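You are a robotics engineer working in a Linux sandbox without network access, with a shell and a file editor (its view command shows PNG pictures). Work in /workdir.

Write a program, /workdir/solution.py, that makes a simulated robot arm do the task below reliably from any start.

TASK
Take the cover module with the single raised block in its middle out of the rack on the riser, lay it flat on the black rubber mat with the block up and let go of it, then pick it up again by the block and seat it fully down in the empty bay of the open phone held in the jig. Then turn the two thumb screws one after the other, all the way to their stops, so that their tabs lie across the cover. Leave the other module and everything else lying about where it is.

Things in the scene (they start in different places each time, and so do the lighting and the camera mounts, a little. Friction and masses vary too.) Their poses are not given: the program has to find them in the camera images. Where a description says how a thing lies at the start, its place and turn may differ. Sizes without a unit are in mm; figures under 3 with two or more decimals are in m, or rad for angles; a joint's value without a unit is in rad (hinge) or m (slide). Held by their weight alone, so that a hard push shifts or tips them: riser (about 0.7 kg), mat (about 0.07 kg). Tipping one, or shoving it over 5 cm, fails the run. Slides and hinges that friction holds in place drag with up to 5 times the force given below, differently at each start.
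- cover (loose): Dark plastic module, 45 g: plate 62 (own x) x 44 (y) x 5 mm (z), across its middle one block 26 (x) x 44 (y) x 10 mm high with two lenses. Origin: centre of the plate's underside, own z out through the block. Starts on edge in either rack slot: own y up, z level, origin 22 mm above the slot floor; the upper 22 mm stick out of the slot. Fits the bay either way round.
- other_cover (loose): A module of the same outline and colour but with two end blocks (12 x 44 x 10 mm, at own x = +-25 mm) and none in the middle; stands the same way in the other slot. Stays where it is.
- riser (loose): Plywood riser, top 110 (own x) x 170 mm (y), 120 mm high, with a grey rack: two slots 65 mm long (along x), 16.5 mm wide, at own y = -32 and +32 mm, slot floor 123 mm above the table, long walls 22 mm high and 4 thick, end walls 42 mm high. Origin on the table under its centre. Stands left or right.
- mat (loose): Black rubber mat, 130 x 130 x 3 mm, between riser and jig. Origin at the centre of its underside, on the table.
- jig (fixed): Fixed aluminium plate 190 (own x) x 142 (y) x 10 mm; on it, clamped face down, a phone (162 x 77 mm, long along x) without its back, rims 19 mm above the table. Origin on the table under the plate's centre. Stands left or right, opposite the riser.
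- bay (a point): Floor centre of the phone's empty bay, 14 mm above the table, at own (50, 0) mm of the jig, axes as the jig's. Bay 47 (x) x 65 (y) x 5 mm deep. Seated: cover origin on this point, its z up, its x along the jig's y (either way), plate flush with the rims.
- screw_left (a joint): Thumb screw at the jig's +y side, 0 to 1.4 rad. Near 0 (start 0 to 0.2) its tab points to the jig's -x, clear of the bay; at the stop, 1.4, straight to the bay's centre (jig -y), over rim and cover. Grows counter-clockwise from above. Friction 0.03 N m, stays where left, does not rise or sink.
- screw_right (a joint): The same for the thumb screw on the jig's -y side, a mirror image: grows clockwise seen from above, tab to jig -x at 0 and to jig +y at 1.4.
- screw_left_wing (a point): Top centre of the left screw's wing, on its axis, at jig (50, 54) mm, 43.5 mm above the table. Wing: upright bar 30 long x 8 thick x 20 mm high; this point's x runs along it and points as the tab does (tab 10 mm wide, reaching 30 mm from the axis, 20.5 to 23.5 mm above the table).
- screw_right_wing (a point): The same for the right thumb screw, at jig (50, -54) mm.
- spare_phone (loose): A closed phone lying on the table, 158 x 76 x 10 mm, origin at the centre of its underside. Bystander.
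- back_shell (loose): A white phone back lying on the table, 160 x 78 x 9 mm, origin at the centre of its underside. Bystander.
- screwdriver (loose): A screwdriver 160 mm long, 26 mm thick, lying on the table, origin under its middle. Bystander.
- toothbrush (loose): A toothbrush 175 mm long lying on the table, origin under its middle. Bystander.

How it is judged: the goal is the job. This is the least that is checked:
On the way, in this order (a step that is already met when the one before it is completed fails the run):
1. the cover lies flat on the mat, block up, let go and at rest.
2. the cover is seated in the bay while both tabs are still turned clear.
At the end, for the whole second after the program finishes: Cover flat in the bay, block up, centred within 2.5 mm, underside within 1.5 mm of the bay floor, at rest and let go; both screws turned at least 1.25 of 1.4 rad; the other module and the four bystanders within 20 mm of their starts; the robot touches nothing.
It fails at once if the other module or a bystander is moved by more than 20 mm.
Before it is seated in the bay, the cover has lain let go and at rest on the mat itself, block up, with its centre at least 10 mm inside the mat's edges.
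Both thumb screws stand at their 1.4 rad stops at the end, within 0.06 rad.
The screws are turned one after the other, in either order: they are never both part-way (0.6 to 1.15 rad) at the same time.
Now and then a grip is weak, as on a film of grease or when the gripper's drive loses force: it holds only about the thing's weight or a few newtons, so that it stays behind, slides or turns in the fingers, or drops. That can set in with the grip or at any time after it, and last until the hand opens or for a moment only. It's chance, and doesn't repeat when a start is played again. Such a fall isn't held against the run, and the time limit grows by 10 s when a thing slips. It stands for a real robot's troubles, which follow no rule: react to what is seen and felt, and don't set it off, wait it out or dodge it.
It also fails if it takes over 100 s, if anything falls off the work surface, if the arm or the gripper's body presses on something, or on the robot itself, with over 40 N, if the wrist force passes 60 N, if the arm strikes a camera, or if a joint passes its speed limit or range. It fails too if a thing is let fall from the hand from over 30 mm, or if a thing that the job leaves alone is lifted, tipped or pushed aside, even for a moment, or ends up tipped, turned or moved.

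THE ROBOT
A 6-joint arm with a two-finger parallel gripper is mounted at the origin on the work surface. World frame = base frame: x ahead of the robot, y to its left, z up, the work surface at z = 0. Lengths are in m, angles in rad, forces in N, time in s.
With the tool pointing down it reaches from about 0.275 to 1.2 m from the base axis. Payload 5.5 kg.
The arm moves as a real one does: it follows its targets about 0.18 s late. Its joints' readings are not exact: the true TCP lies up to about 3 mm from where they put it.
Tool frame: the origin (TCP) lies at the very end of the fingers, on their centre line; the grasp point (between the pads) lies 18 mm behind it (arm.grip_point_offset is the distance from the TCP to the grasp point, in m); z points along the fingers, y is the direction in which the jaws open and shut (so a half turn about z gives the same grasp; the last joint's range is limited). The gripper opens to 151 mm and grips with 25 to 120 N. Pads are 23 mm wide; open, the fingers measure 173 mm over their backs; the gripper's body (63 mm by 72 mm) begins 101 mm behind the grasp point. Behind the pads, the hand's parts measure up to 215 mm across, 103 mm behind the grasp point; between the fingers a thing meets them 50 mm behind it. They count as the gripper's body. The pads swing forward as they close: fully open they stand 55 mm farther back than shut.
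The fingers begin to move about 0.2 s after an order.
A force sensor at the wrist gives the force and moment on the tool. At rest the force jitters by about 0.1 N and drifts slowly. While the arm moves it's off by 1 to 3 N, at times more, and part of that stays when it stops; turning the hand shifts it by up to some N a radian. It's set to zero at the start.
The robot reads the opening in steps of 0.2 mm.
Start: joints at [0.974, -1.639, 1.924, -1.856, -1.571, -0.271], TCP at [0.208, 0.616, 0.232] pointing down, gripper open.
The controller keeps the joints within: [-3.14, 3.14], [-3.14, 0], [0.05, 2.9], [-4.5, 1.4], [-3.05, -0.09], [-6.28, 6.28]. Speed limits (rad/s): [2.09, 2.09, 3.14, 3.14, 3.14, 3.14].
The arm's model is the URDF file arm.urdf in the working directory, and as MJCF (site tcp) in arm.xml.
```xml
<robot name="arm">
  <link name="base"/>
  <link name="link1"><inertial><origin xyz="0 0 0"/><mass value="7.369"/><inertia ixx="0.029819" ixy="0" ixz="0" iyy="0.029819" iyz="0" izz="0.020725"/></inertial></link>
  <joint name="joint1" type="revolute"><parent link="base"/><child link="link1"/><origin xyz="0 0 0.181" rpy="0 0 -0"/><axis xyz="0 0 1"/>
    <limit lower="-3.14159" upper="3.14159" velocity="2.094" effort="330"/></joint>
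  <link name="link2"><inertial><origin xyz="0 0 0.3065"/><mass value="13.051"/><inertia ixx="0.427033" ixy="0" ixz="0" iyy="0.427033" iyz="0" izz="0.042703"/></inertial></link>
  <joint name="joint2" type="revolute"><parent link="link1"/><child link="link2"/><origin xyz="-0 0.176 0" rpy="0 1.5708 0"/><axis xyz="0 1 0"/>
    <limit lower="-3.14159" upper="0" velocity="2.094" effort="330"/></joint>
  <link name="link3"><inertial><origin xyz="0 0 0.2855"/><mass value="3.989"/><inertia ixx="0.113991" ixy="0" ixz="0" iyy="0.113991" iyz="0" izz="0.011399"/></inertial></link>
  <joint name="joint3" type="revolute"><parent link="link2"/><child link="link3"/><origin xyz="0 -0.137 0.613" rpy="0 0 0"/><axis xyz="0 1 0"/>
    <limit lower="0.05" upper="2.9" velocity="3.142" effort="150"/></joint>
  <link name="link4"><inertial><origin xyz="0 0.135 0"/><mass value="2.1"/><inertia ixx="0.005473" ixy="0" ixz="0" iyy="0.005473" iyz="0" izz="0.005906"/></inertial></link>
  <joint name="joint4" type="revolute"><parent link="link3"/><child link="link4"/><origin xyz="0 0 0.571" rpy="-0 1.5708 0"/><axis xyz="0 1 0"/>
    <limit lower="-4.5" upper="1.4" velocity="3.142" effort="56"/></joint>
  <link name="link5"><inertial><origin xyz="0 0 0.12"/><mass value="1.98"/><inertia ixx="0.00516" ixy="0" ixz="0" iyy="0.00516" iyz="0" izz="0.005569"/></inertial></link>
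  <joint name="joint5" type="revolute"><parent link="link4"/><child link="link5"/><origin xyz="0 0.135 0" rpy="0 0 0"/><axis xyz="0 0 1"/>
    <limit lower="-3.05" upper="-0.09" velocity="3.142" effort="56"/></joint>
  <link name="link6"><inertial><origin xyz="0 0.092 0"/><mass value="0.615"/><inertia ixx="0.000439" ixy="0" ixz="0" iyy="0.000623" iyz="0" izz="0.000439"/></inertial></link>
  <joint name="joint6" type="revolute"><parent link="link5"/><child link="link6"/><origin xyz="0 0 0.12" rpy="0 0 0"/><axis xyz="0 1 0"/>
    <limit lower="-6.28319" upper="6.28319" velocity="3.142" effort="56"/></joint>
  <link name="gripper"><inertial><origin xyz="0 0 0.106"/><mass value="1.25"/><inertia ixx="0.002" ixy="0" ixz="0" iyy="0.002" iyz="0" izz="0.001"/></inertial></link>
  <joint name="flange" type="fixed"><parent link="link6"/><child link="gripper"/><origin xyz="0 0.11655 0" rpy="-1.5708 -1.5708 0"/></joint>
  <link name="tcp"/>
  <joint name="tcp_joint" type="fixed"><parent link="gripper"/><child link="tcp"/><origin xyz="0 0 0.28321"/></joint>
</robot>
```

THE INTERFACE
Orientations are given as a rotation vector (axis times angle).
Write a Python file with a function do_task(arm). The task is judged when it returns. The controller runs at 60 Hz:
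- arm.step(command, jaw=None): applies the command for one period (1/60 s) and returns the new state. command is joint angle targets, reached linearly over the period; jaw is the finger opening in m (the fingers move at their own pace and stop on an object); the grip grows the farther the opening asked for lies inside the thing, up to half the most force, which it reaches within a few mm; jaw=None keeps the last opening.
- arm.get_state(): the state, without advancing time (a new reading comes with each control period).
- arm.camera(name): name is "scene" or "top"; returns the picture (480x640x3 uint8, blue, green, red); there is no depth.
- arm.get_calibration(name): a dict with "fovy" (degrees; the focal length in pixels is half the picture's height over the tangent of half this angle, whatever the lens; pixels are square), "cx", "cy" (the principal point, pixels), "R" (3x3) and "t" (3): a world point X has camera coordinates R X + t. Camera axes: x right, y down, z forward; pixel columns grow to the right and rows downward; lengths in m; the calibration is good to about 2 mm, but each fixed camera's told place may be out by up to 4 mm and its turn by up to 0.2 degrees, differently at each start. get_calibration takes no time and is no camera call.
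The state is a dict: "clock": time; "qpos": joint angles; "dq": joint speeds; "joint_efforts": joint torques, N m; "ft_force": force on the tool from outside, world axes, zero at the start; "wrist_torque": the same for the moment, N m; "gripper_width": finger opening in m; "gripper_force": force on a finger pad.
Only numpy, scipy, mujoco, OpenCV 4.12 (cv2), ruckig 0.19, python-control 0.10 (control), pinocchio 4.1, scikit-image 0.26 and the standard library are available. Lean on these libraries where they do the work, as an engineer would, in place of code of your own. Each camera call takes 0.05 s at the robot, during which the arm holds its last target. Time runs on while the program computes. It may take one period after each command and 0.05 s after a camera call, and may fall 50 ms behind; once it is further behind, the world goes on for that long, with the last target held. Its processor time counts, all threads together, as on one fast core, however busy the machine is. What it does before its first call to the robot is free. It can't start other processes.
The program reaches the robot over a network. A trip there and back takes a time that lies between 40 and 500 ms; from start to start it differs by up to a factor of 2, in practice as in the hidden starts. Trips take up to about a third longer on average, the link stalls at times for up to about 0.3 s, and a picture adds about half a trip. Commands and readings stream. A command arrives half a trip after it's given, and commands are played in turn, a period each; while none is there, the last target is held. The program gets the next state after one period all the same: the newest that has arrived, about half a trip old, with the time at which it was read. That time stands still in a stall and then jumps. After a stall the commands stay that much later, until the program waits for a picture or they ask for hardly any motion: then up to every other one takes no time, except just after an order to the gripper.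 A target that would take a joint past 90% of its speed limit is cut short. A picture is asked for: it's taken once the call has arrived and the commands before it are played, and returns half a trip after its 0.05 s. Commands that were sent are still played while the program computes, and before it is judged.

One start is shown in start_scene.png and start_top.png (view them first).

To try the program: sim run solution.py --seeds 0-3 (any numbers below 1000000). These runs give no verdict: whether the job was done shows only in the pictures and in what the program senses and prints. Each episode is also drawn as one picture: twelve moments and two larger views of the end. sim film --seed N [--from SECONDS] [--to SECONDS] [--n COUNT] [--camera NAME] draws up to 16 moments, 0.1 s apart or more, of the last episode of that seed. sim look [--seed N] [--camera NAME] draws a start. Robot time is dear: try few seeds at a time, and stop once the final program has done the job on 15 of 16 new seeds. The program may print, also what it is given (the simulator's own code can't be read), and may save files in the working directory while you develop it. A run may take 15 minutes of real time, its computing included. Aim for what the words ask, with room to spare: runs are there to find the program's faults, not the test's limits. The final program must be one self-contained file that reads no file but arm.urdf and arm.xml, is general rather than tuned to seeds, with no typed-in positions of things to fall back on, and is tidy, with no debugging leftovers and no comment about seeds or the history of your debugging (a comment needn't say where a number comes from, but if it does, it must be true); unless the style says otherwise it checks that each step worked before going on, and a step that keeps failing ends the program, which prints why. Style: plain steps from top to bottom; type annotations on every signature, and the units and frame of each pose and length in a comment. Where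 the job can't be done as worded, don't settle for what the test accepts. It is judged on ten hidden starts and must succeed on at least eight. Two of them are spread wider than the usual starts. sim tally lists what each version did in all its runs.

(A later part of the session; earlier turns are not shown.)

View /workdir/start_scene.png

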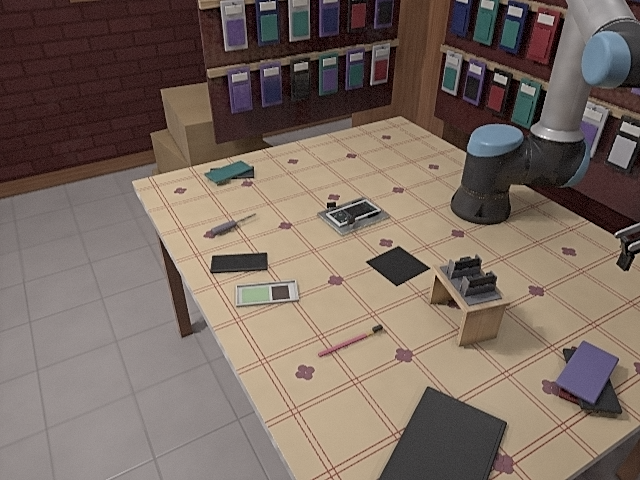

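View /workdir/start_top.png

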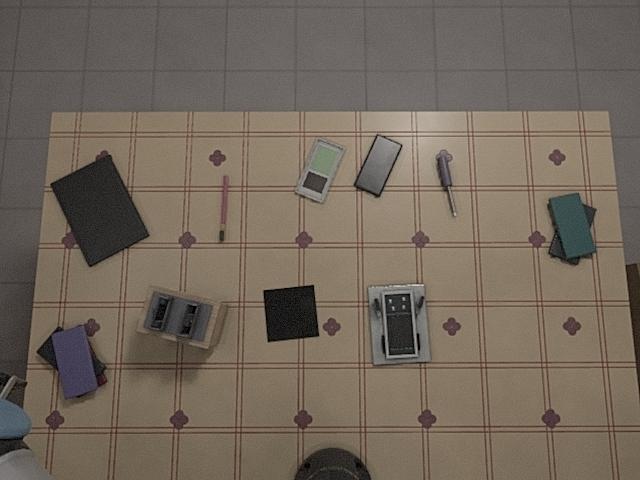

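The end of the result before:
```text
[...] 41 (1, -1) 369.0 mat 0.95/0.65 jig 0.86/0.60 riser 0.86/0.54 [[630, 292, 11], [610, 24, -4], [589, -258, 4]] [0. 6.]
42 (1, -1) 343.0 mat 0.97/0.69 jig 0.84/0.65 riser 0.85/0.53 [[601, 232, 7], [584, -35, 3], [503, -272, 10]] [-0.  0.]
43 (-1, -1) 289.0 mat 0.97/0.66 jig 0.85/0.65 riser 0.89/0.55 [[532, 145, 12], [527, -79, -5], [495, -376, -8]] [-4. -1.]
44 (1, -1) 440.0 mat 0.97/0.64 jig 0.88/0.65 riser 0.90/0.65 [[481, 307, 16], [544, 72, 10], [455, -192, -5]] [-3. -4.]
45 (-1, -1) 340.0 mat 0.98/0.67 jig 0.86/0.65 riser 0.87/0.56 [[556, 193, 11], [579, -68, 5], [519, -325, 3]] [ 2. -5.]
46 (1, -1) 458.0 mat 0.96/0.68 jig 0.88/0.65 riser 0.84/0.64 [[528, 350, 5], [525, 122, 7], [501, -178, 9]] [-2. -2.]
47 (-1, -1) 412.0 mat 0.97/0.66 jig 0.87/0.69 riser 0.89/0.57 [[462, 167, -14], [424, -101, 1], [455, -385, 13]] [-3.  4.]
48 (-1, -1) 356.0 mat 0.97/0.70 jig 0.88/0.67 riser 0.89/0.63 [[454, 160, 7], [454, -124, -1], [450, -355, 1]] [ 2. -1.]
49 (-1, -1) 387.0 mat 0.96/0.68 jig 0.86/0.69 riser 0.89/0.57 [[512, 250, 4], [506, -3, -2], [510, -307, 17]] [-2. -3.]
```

```bash
cd /workdir; cat > dev/t9.py <<'E'
import sys,pickle; sys.path.insert(0,'dev')
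from t3 import *
out=[]
H=[(1,-1),(-1,-1),(1,1),(-1,1)]
for s in map(int,sys.argv[1:]):
    d=pickle.load(open(f'data/s{s}.pkl','rb')); V=[make_view(d[n][:2],d['cal'][n]) for n in('top','scene')]
    rack=[(-42,42,-70,70,-1)]; ris=search_plan("riser",[(v.plan(0.123)[...,1],rack) for v in V],0.18,np.pi); row=[]
    for v in V:
        p=refine(v,ris,riser_shape(1,-1)); w=window_round(v,p,riser_shape(1,-1)[2:],2)
        res=[fit([v],[w],p,riser_shape(*h),3) for h in H]; r8=[fit([v],[w],p,riser_shape(*h),10) for h in H]
        print(s,[round(c) for _,c in res],[round(c) for _,c in r8],[((q-ris)[:2,3]*1000).round(1).tolist() for q,_ in r8])
        k=int(np.argmin([c for _,c in r8[:2]])); p=r8[k][0]
        u=v.project(p[:3,3]+[0,0,.14]).astype(int); px=np.dstack(np.meshgrid(np.arange(u[0]-36,u[0]+36),np.arange(u[1]-26,u[1]+26)))
        A,_=render(v,p,riser_shape(*H[k]),px); im=v.picture[px[...,1],px[...,0],0]
        c=np.linalg.lstsq(A.reshape(-1,A.shape[2]),im.ravel(),rcond=1e-4)[0]; row+=[im,A@c]
    out.append(np.hstack(row))
cv2.imwrite('dev/z.png',cv2.resize(((np.vstack(out)-3.6)*150).clip(0,255).astype('u1'),None,fx=6,fy=6,interpolation=cv2.INTER_CUBIC))
E
OMP_NUM_THREADS=1 python dev/t9.py 24 35 3 37 20 40
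```

View /workdir/dev/z.png

```text
24 [642, 608, 532, 537] [630, 609, 533, 517] [[-1.8, 1.3], [-2.3, -0.4], [-1.0, 1.4], [-1.1, 0.9]]
24 [565, 431, 499, 559] [562, 423, 488, 547] [[4.6, 2.0], [5.1, 3.5], [5.1, 3.2], [5.1, 3.7]]
35 [547, 491, 442, 421] [544, 485, 442, 420] [[6.1, 4.2], [5.9, 3.8], [5.3, 3.9], [5.4, 3.8]]
35 [858, 810, 861, 904] [864, 809, 858, 899] [[3.3, -2.6], [2.9, -2.6], [3.5, -2.4], [4.0, -1.5]]
3 [650, 606, 601, 591] [651, 601, 604, 580] [[0.5, 1.0], [0.8, -0.7], [0.9, 1.1], [0.8, 0.5]]
3 [494, 334, 428, 448] [487, 326, 421, 446] [[3.0, 2.6], [3.5, 3.2], [3.8, 3.4], [4.3, 4.4]]
37 [684, 657, 757, 679] [686, 655, 755, 674] [[2.5, -0.4], [2.8, -0.7], [2.4, -0.4], [2.3, -0.8]]
37 [527, 450, 494, 517] [525, 441, 495, 515] [[-4.4, -5.4], [-4.4, -4.5], [-4.2, -5.5], [-3.3, -3.5]]
20 [462, 411, 440, 414] [471, 419, 440, 417] [[2.5, 2.8], [2.4, 2.0], [2.3, 3.1], [2.4, 2.8]]
20 [841, 779, 944, 909] [834, 785, 933, 906] [[-0.1, 9.2], [-0.3, 9.2], [0.8, 11.0], [0.4, 9.8]]
40 [440, 474, 502, 508] [435, 468, 489, 499] [[0.1, 1.2], [-1.6, 2.8], [-1.6, 2.6], [-1.8, 3.1]]
40 [502, 570, 626, 567] [506, 555, 617, 573] [[6.2, 12.5], [4.4, 10.4], [6.2, 13.3], [5.9, 12.3]]
```

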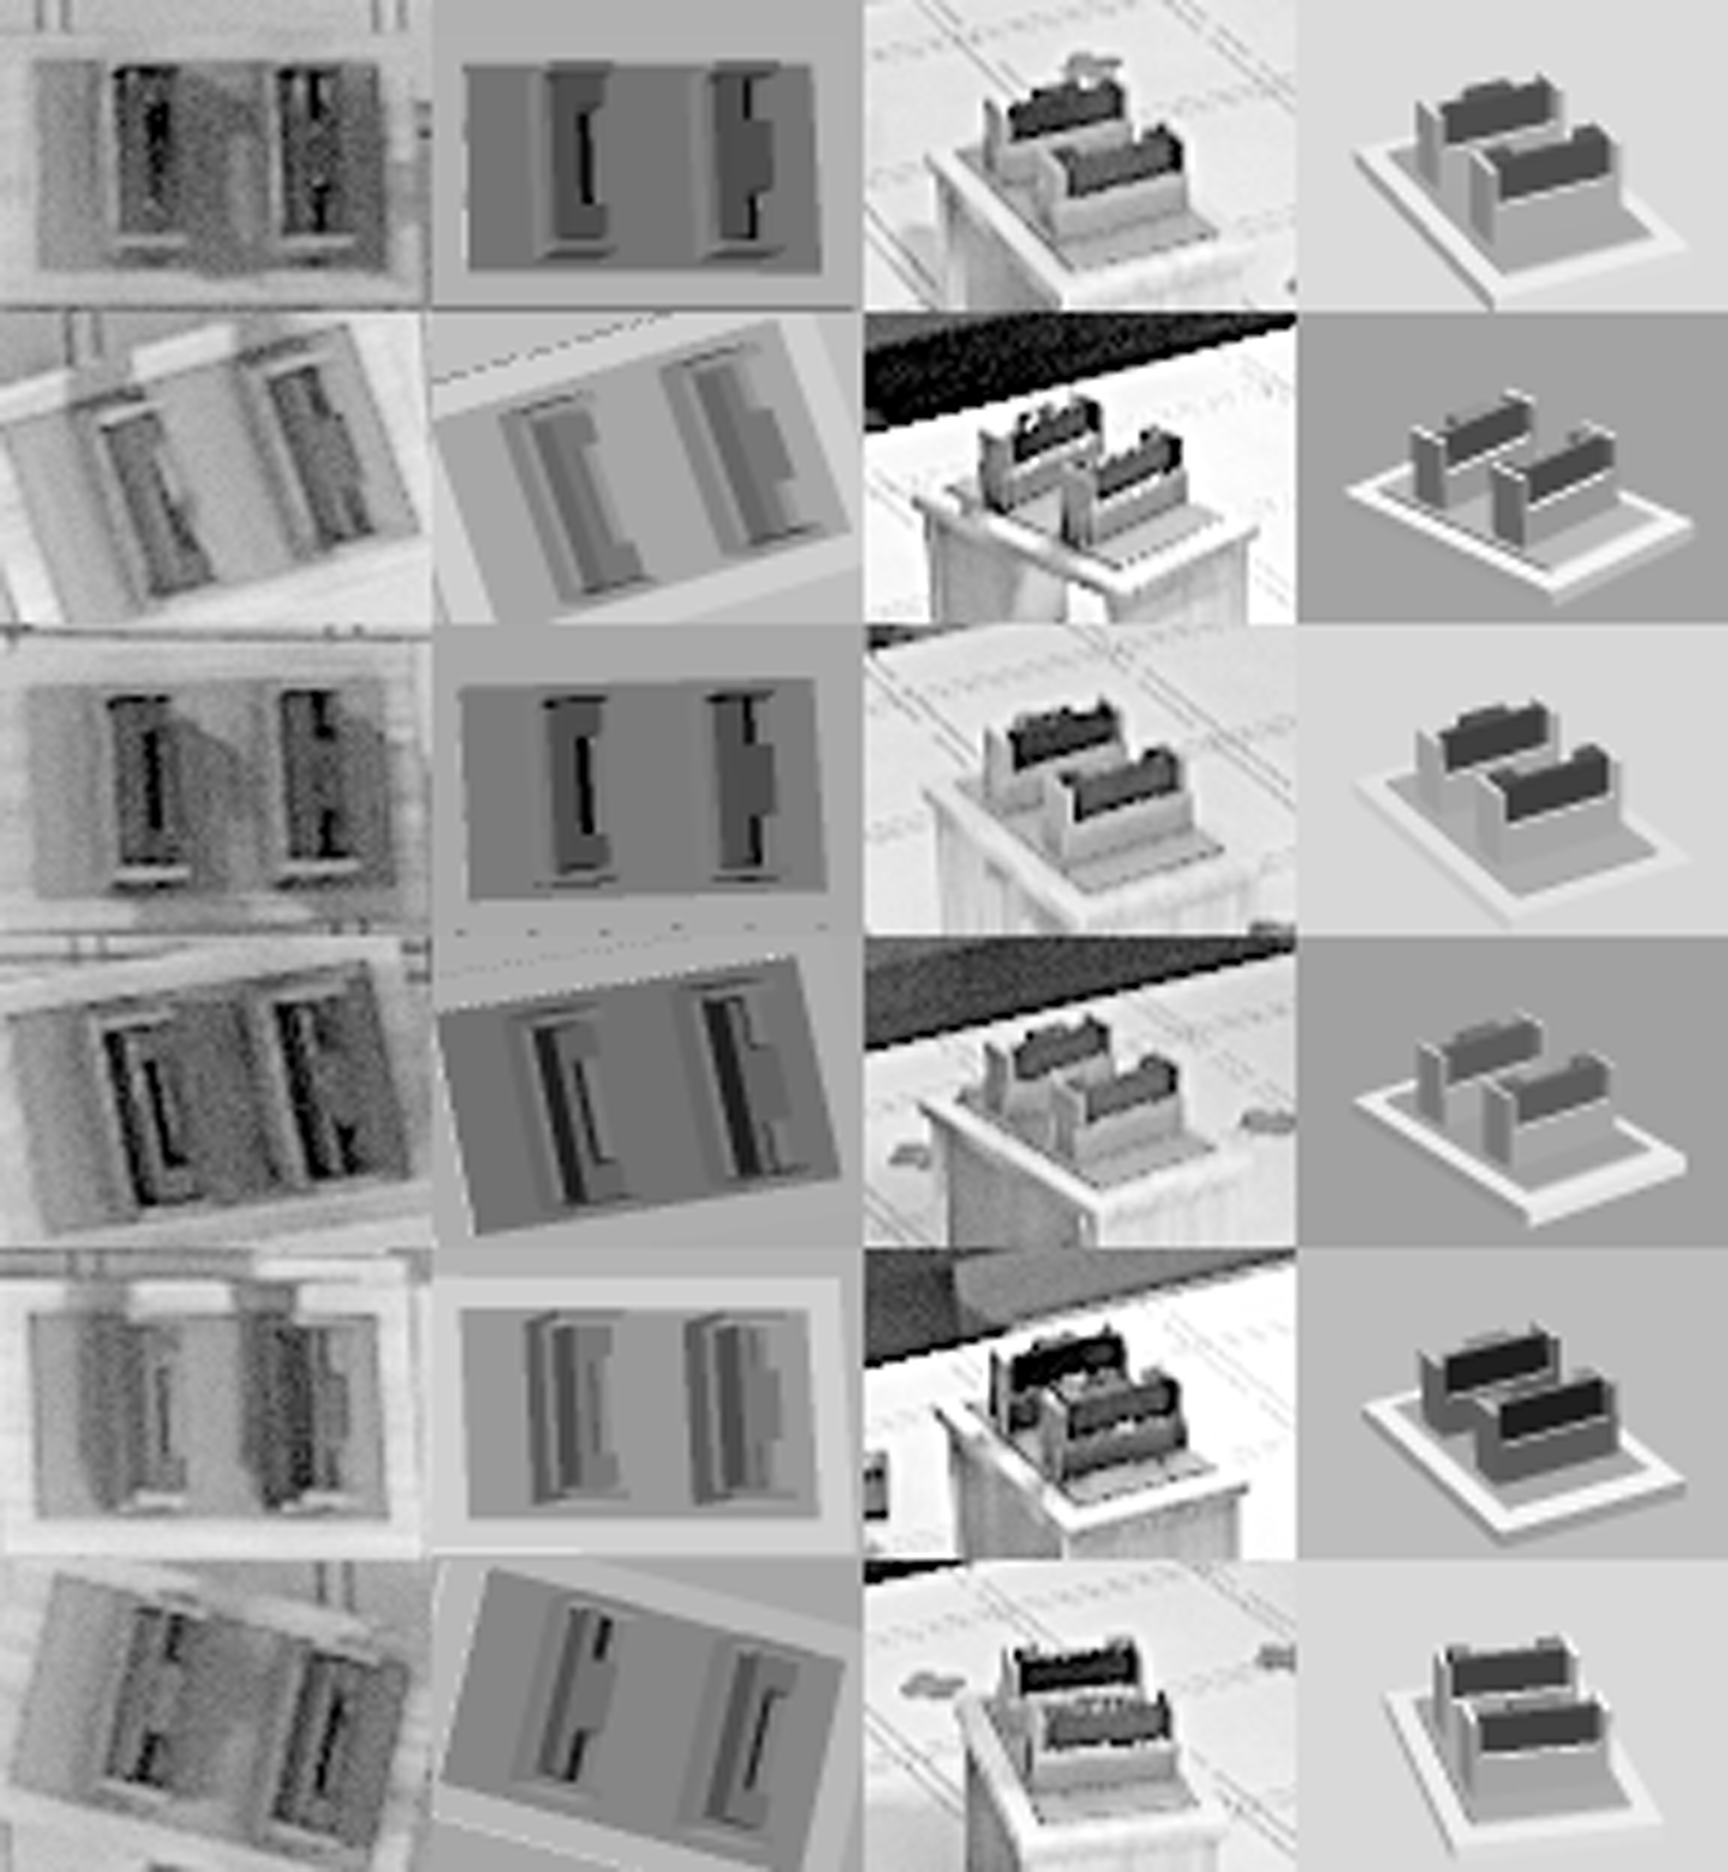

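```bash
cd /workdir; cat > dev/t10.py <<'E'
import sys,pickle; sys.path.insert(0,'dev')
from t3 import *
from multiprocessing import Pool
H=[(1,-1),(-1,-1),(1,1),(-1,1)]
def shape(slot,facing,var):
    b=[Box("wood",(-55,55),(-85,85),(110,120)),Box("base",(-42,42),(-70,70),(120,123))]
    for side in(1,-1):
        mid=32*side
        plate,block=(tuple(sorted(mid+facing*v for v in sp)) for sp in((-7.5,-2.5),(-2.5,7.5)))
        b+=[Box("wall"+(str(y) if 'w' in var else ''),(-32.5,32.5),(mid+y,mid+y+4),(123,145)) for y in(-12.25,8.25)]
        b+=[Box("wall"+(str(x) if 'e' in var else ''),(x,x+4),(mid-12.25,mid+12.25),(123,165)) for x in(-36.5,32.5)]
        b+=[Box("slot",(-32.5,32.5),(mid-8.25,mid+8.25),(123,124 if 'f' in var else 140))]
        if 's' in var: b+=[Box(f"sh{y}",(-36.5,36.5),(mid+y,mid+y+7),(123,123.1)) for y in(-19.25,12.25)]
        bl=[(-13,13)] if side==slot else [(-31,-19),(19,31)]
        b+=[Box("module",(-31,31),plate,(123,167))]+[Box("module",x,block,(123,167)) for x in bl]
    return b
VARS=['','w','e','s','we','wes','wesf','es']
def job(s):
    d=pickle.load(open(f'data/s{s}.pkl','rb')); V=[make_view(d[n][:2],d['cal'][n]) for n in('top','scene')]
    rack=[(-42,42,-70,70,-1)]; ris=search_plan("riser",[(v.plan(0.123)[...,1],rack) for v in V],0.18,np.pi); o=[]
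    for var in VARS:
        row=[]
        for v in V:
            p=refine(v,ris,shape(1,-1,var)); w=window_round(v,p,shape(1,-1,'')[2:],2)
            row.append([fit([v],[w],p,shape(*h,var),3)[1] for h in H])
        o.append(row)
    return o
C=np.array(Pool(4).map(job,range(50))); np.save('dev/C.npy',C)
truth=C[:,0].sum(1)[:,:2].argmin(1); i=np.arange(50)
for k,var in enumerate(VARS):
    print(repr(var))
    for name,c in(('top',C[:,k,0]),('scene',C[:,k,1]),('sum',C[:,k].sum(1))):
        t=c[i,truth]; print('  ',name,'slot',np.sort(c[i,1-truth]-t)[:5].round(),'facing',np.sort(c[:,2:].min(1)-t)[:5].round())
E
OMP_NUM_THREADS=1 python dev/t10.py
```

```text
''
   top slot [21. 26. 34. 34. 44.] facing [-76. -70. -20. -15.   3.]
   scene slot [ 4. 48. 57. 61. 61.] facing [32. 44. 52. 65. 68.]
   sum slot [102. 103. 105. 113. 142.] facing [ -8.   2.  88.  89. 104.]
'w'
   top slot [17. 40. 49. 54. 60.] facing [32. 33. 34. 35. 45.]
   scene slot [31. 37. 49. 68. 75.] facing [50. 53. 55. 65. 68.]
   sum slot [124. 128. 157. 169. 179.] facing [128. 140. 168. 171. 189.]
'e'
   top slot [-3. 17. 49. 51. 54.] facing [-115.  -41.  -19.   23.   29.]
   scene slot [ 7. 13. 28. 36. 61.] facing [-6. 13. 37. 39. 42.]
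   sum slot [ 81.  89.  90. 104. 110.] facing [-11.  30.  37.  74.  80.]
's'
   top slot [28. 34. 36. 46. 46.] facing [-71. -65. -14.  -4.  26.]
   scene slot [13. 50. 60. 60. 61.] facing [42. 43. 51. 64. 64.]
   sum slot [ 96. 102. 107. 130. 154.] facing [ -1.   1.  81.  96. 102.]
'we'
   top slot [13. 35. 51. 52. 57.] facing [31. 32. 42. 42. 46.]
   scene slot [ 7. 13. 28. 36. 61.] facing [-6. 13. 37. 39. 42.]
   sum slot [ 93. 118. 119. 133. 143.] facing [113. 127. 130. 135. 139.]
'wes'
   top slot [44. 54. 57. 57. 69.] facing [32. 48. 50. 50. 52.]
   scene slot [ 3.  9. 13. 27. 37.] facing [ 3. 16. 39. 40. 51.]
   sum slot [108. 123. 127. 132. 137.] facing [126. 129. 137. 150. 155.]
'wesf'
   top slot [45. 54. 59. 65. 68.] facing [43. 54. 58. 61. 61.]
   scene slot [ 3.  9. 13. 27. 37.] facing [ 8. 27. 41. 42. 49.]
   sum slot [117. 123. 124. 128. 133.] facing [123. 133. 135. 166. 169.]
'es'
   top slot [-13.  46.  53.  58.  60.] facing [-184.  -30.  -13.   38.   46.]
   scene slot [ 3.  9. 13. 27. 37.] facing [ 3. 16. 39. 40. 51.]
   sum slot [ 70.  78.  95. 111. 114.] facing [-82.  33.  47.  87. 122.]
```

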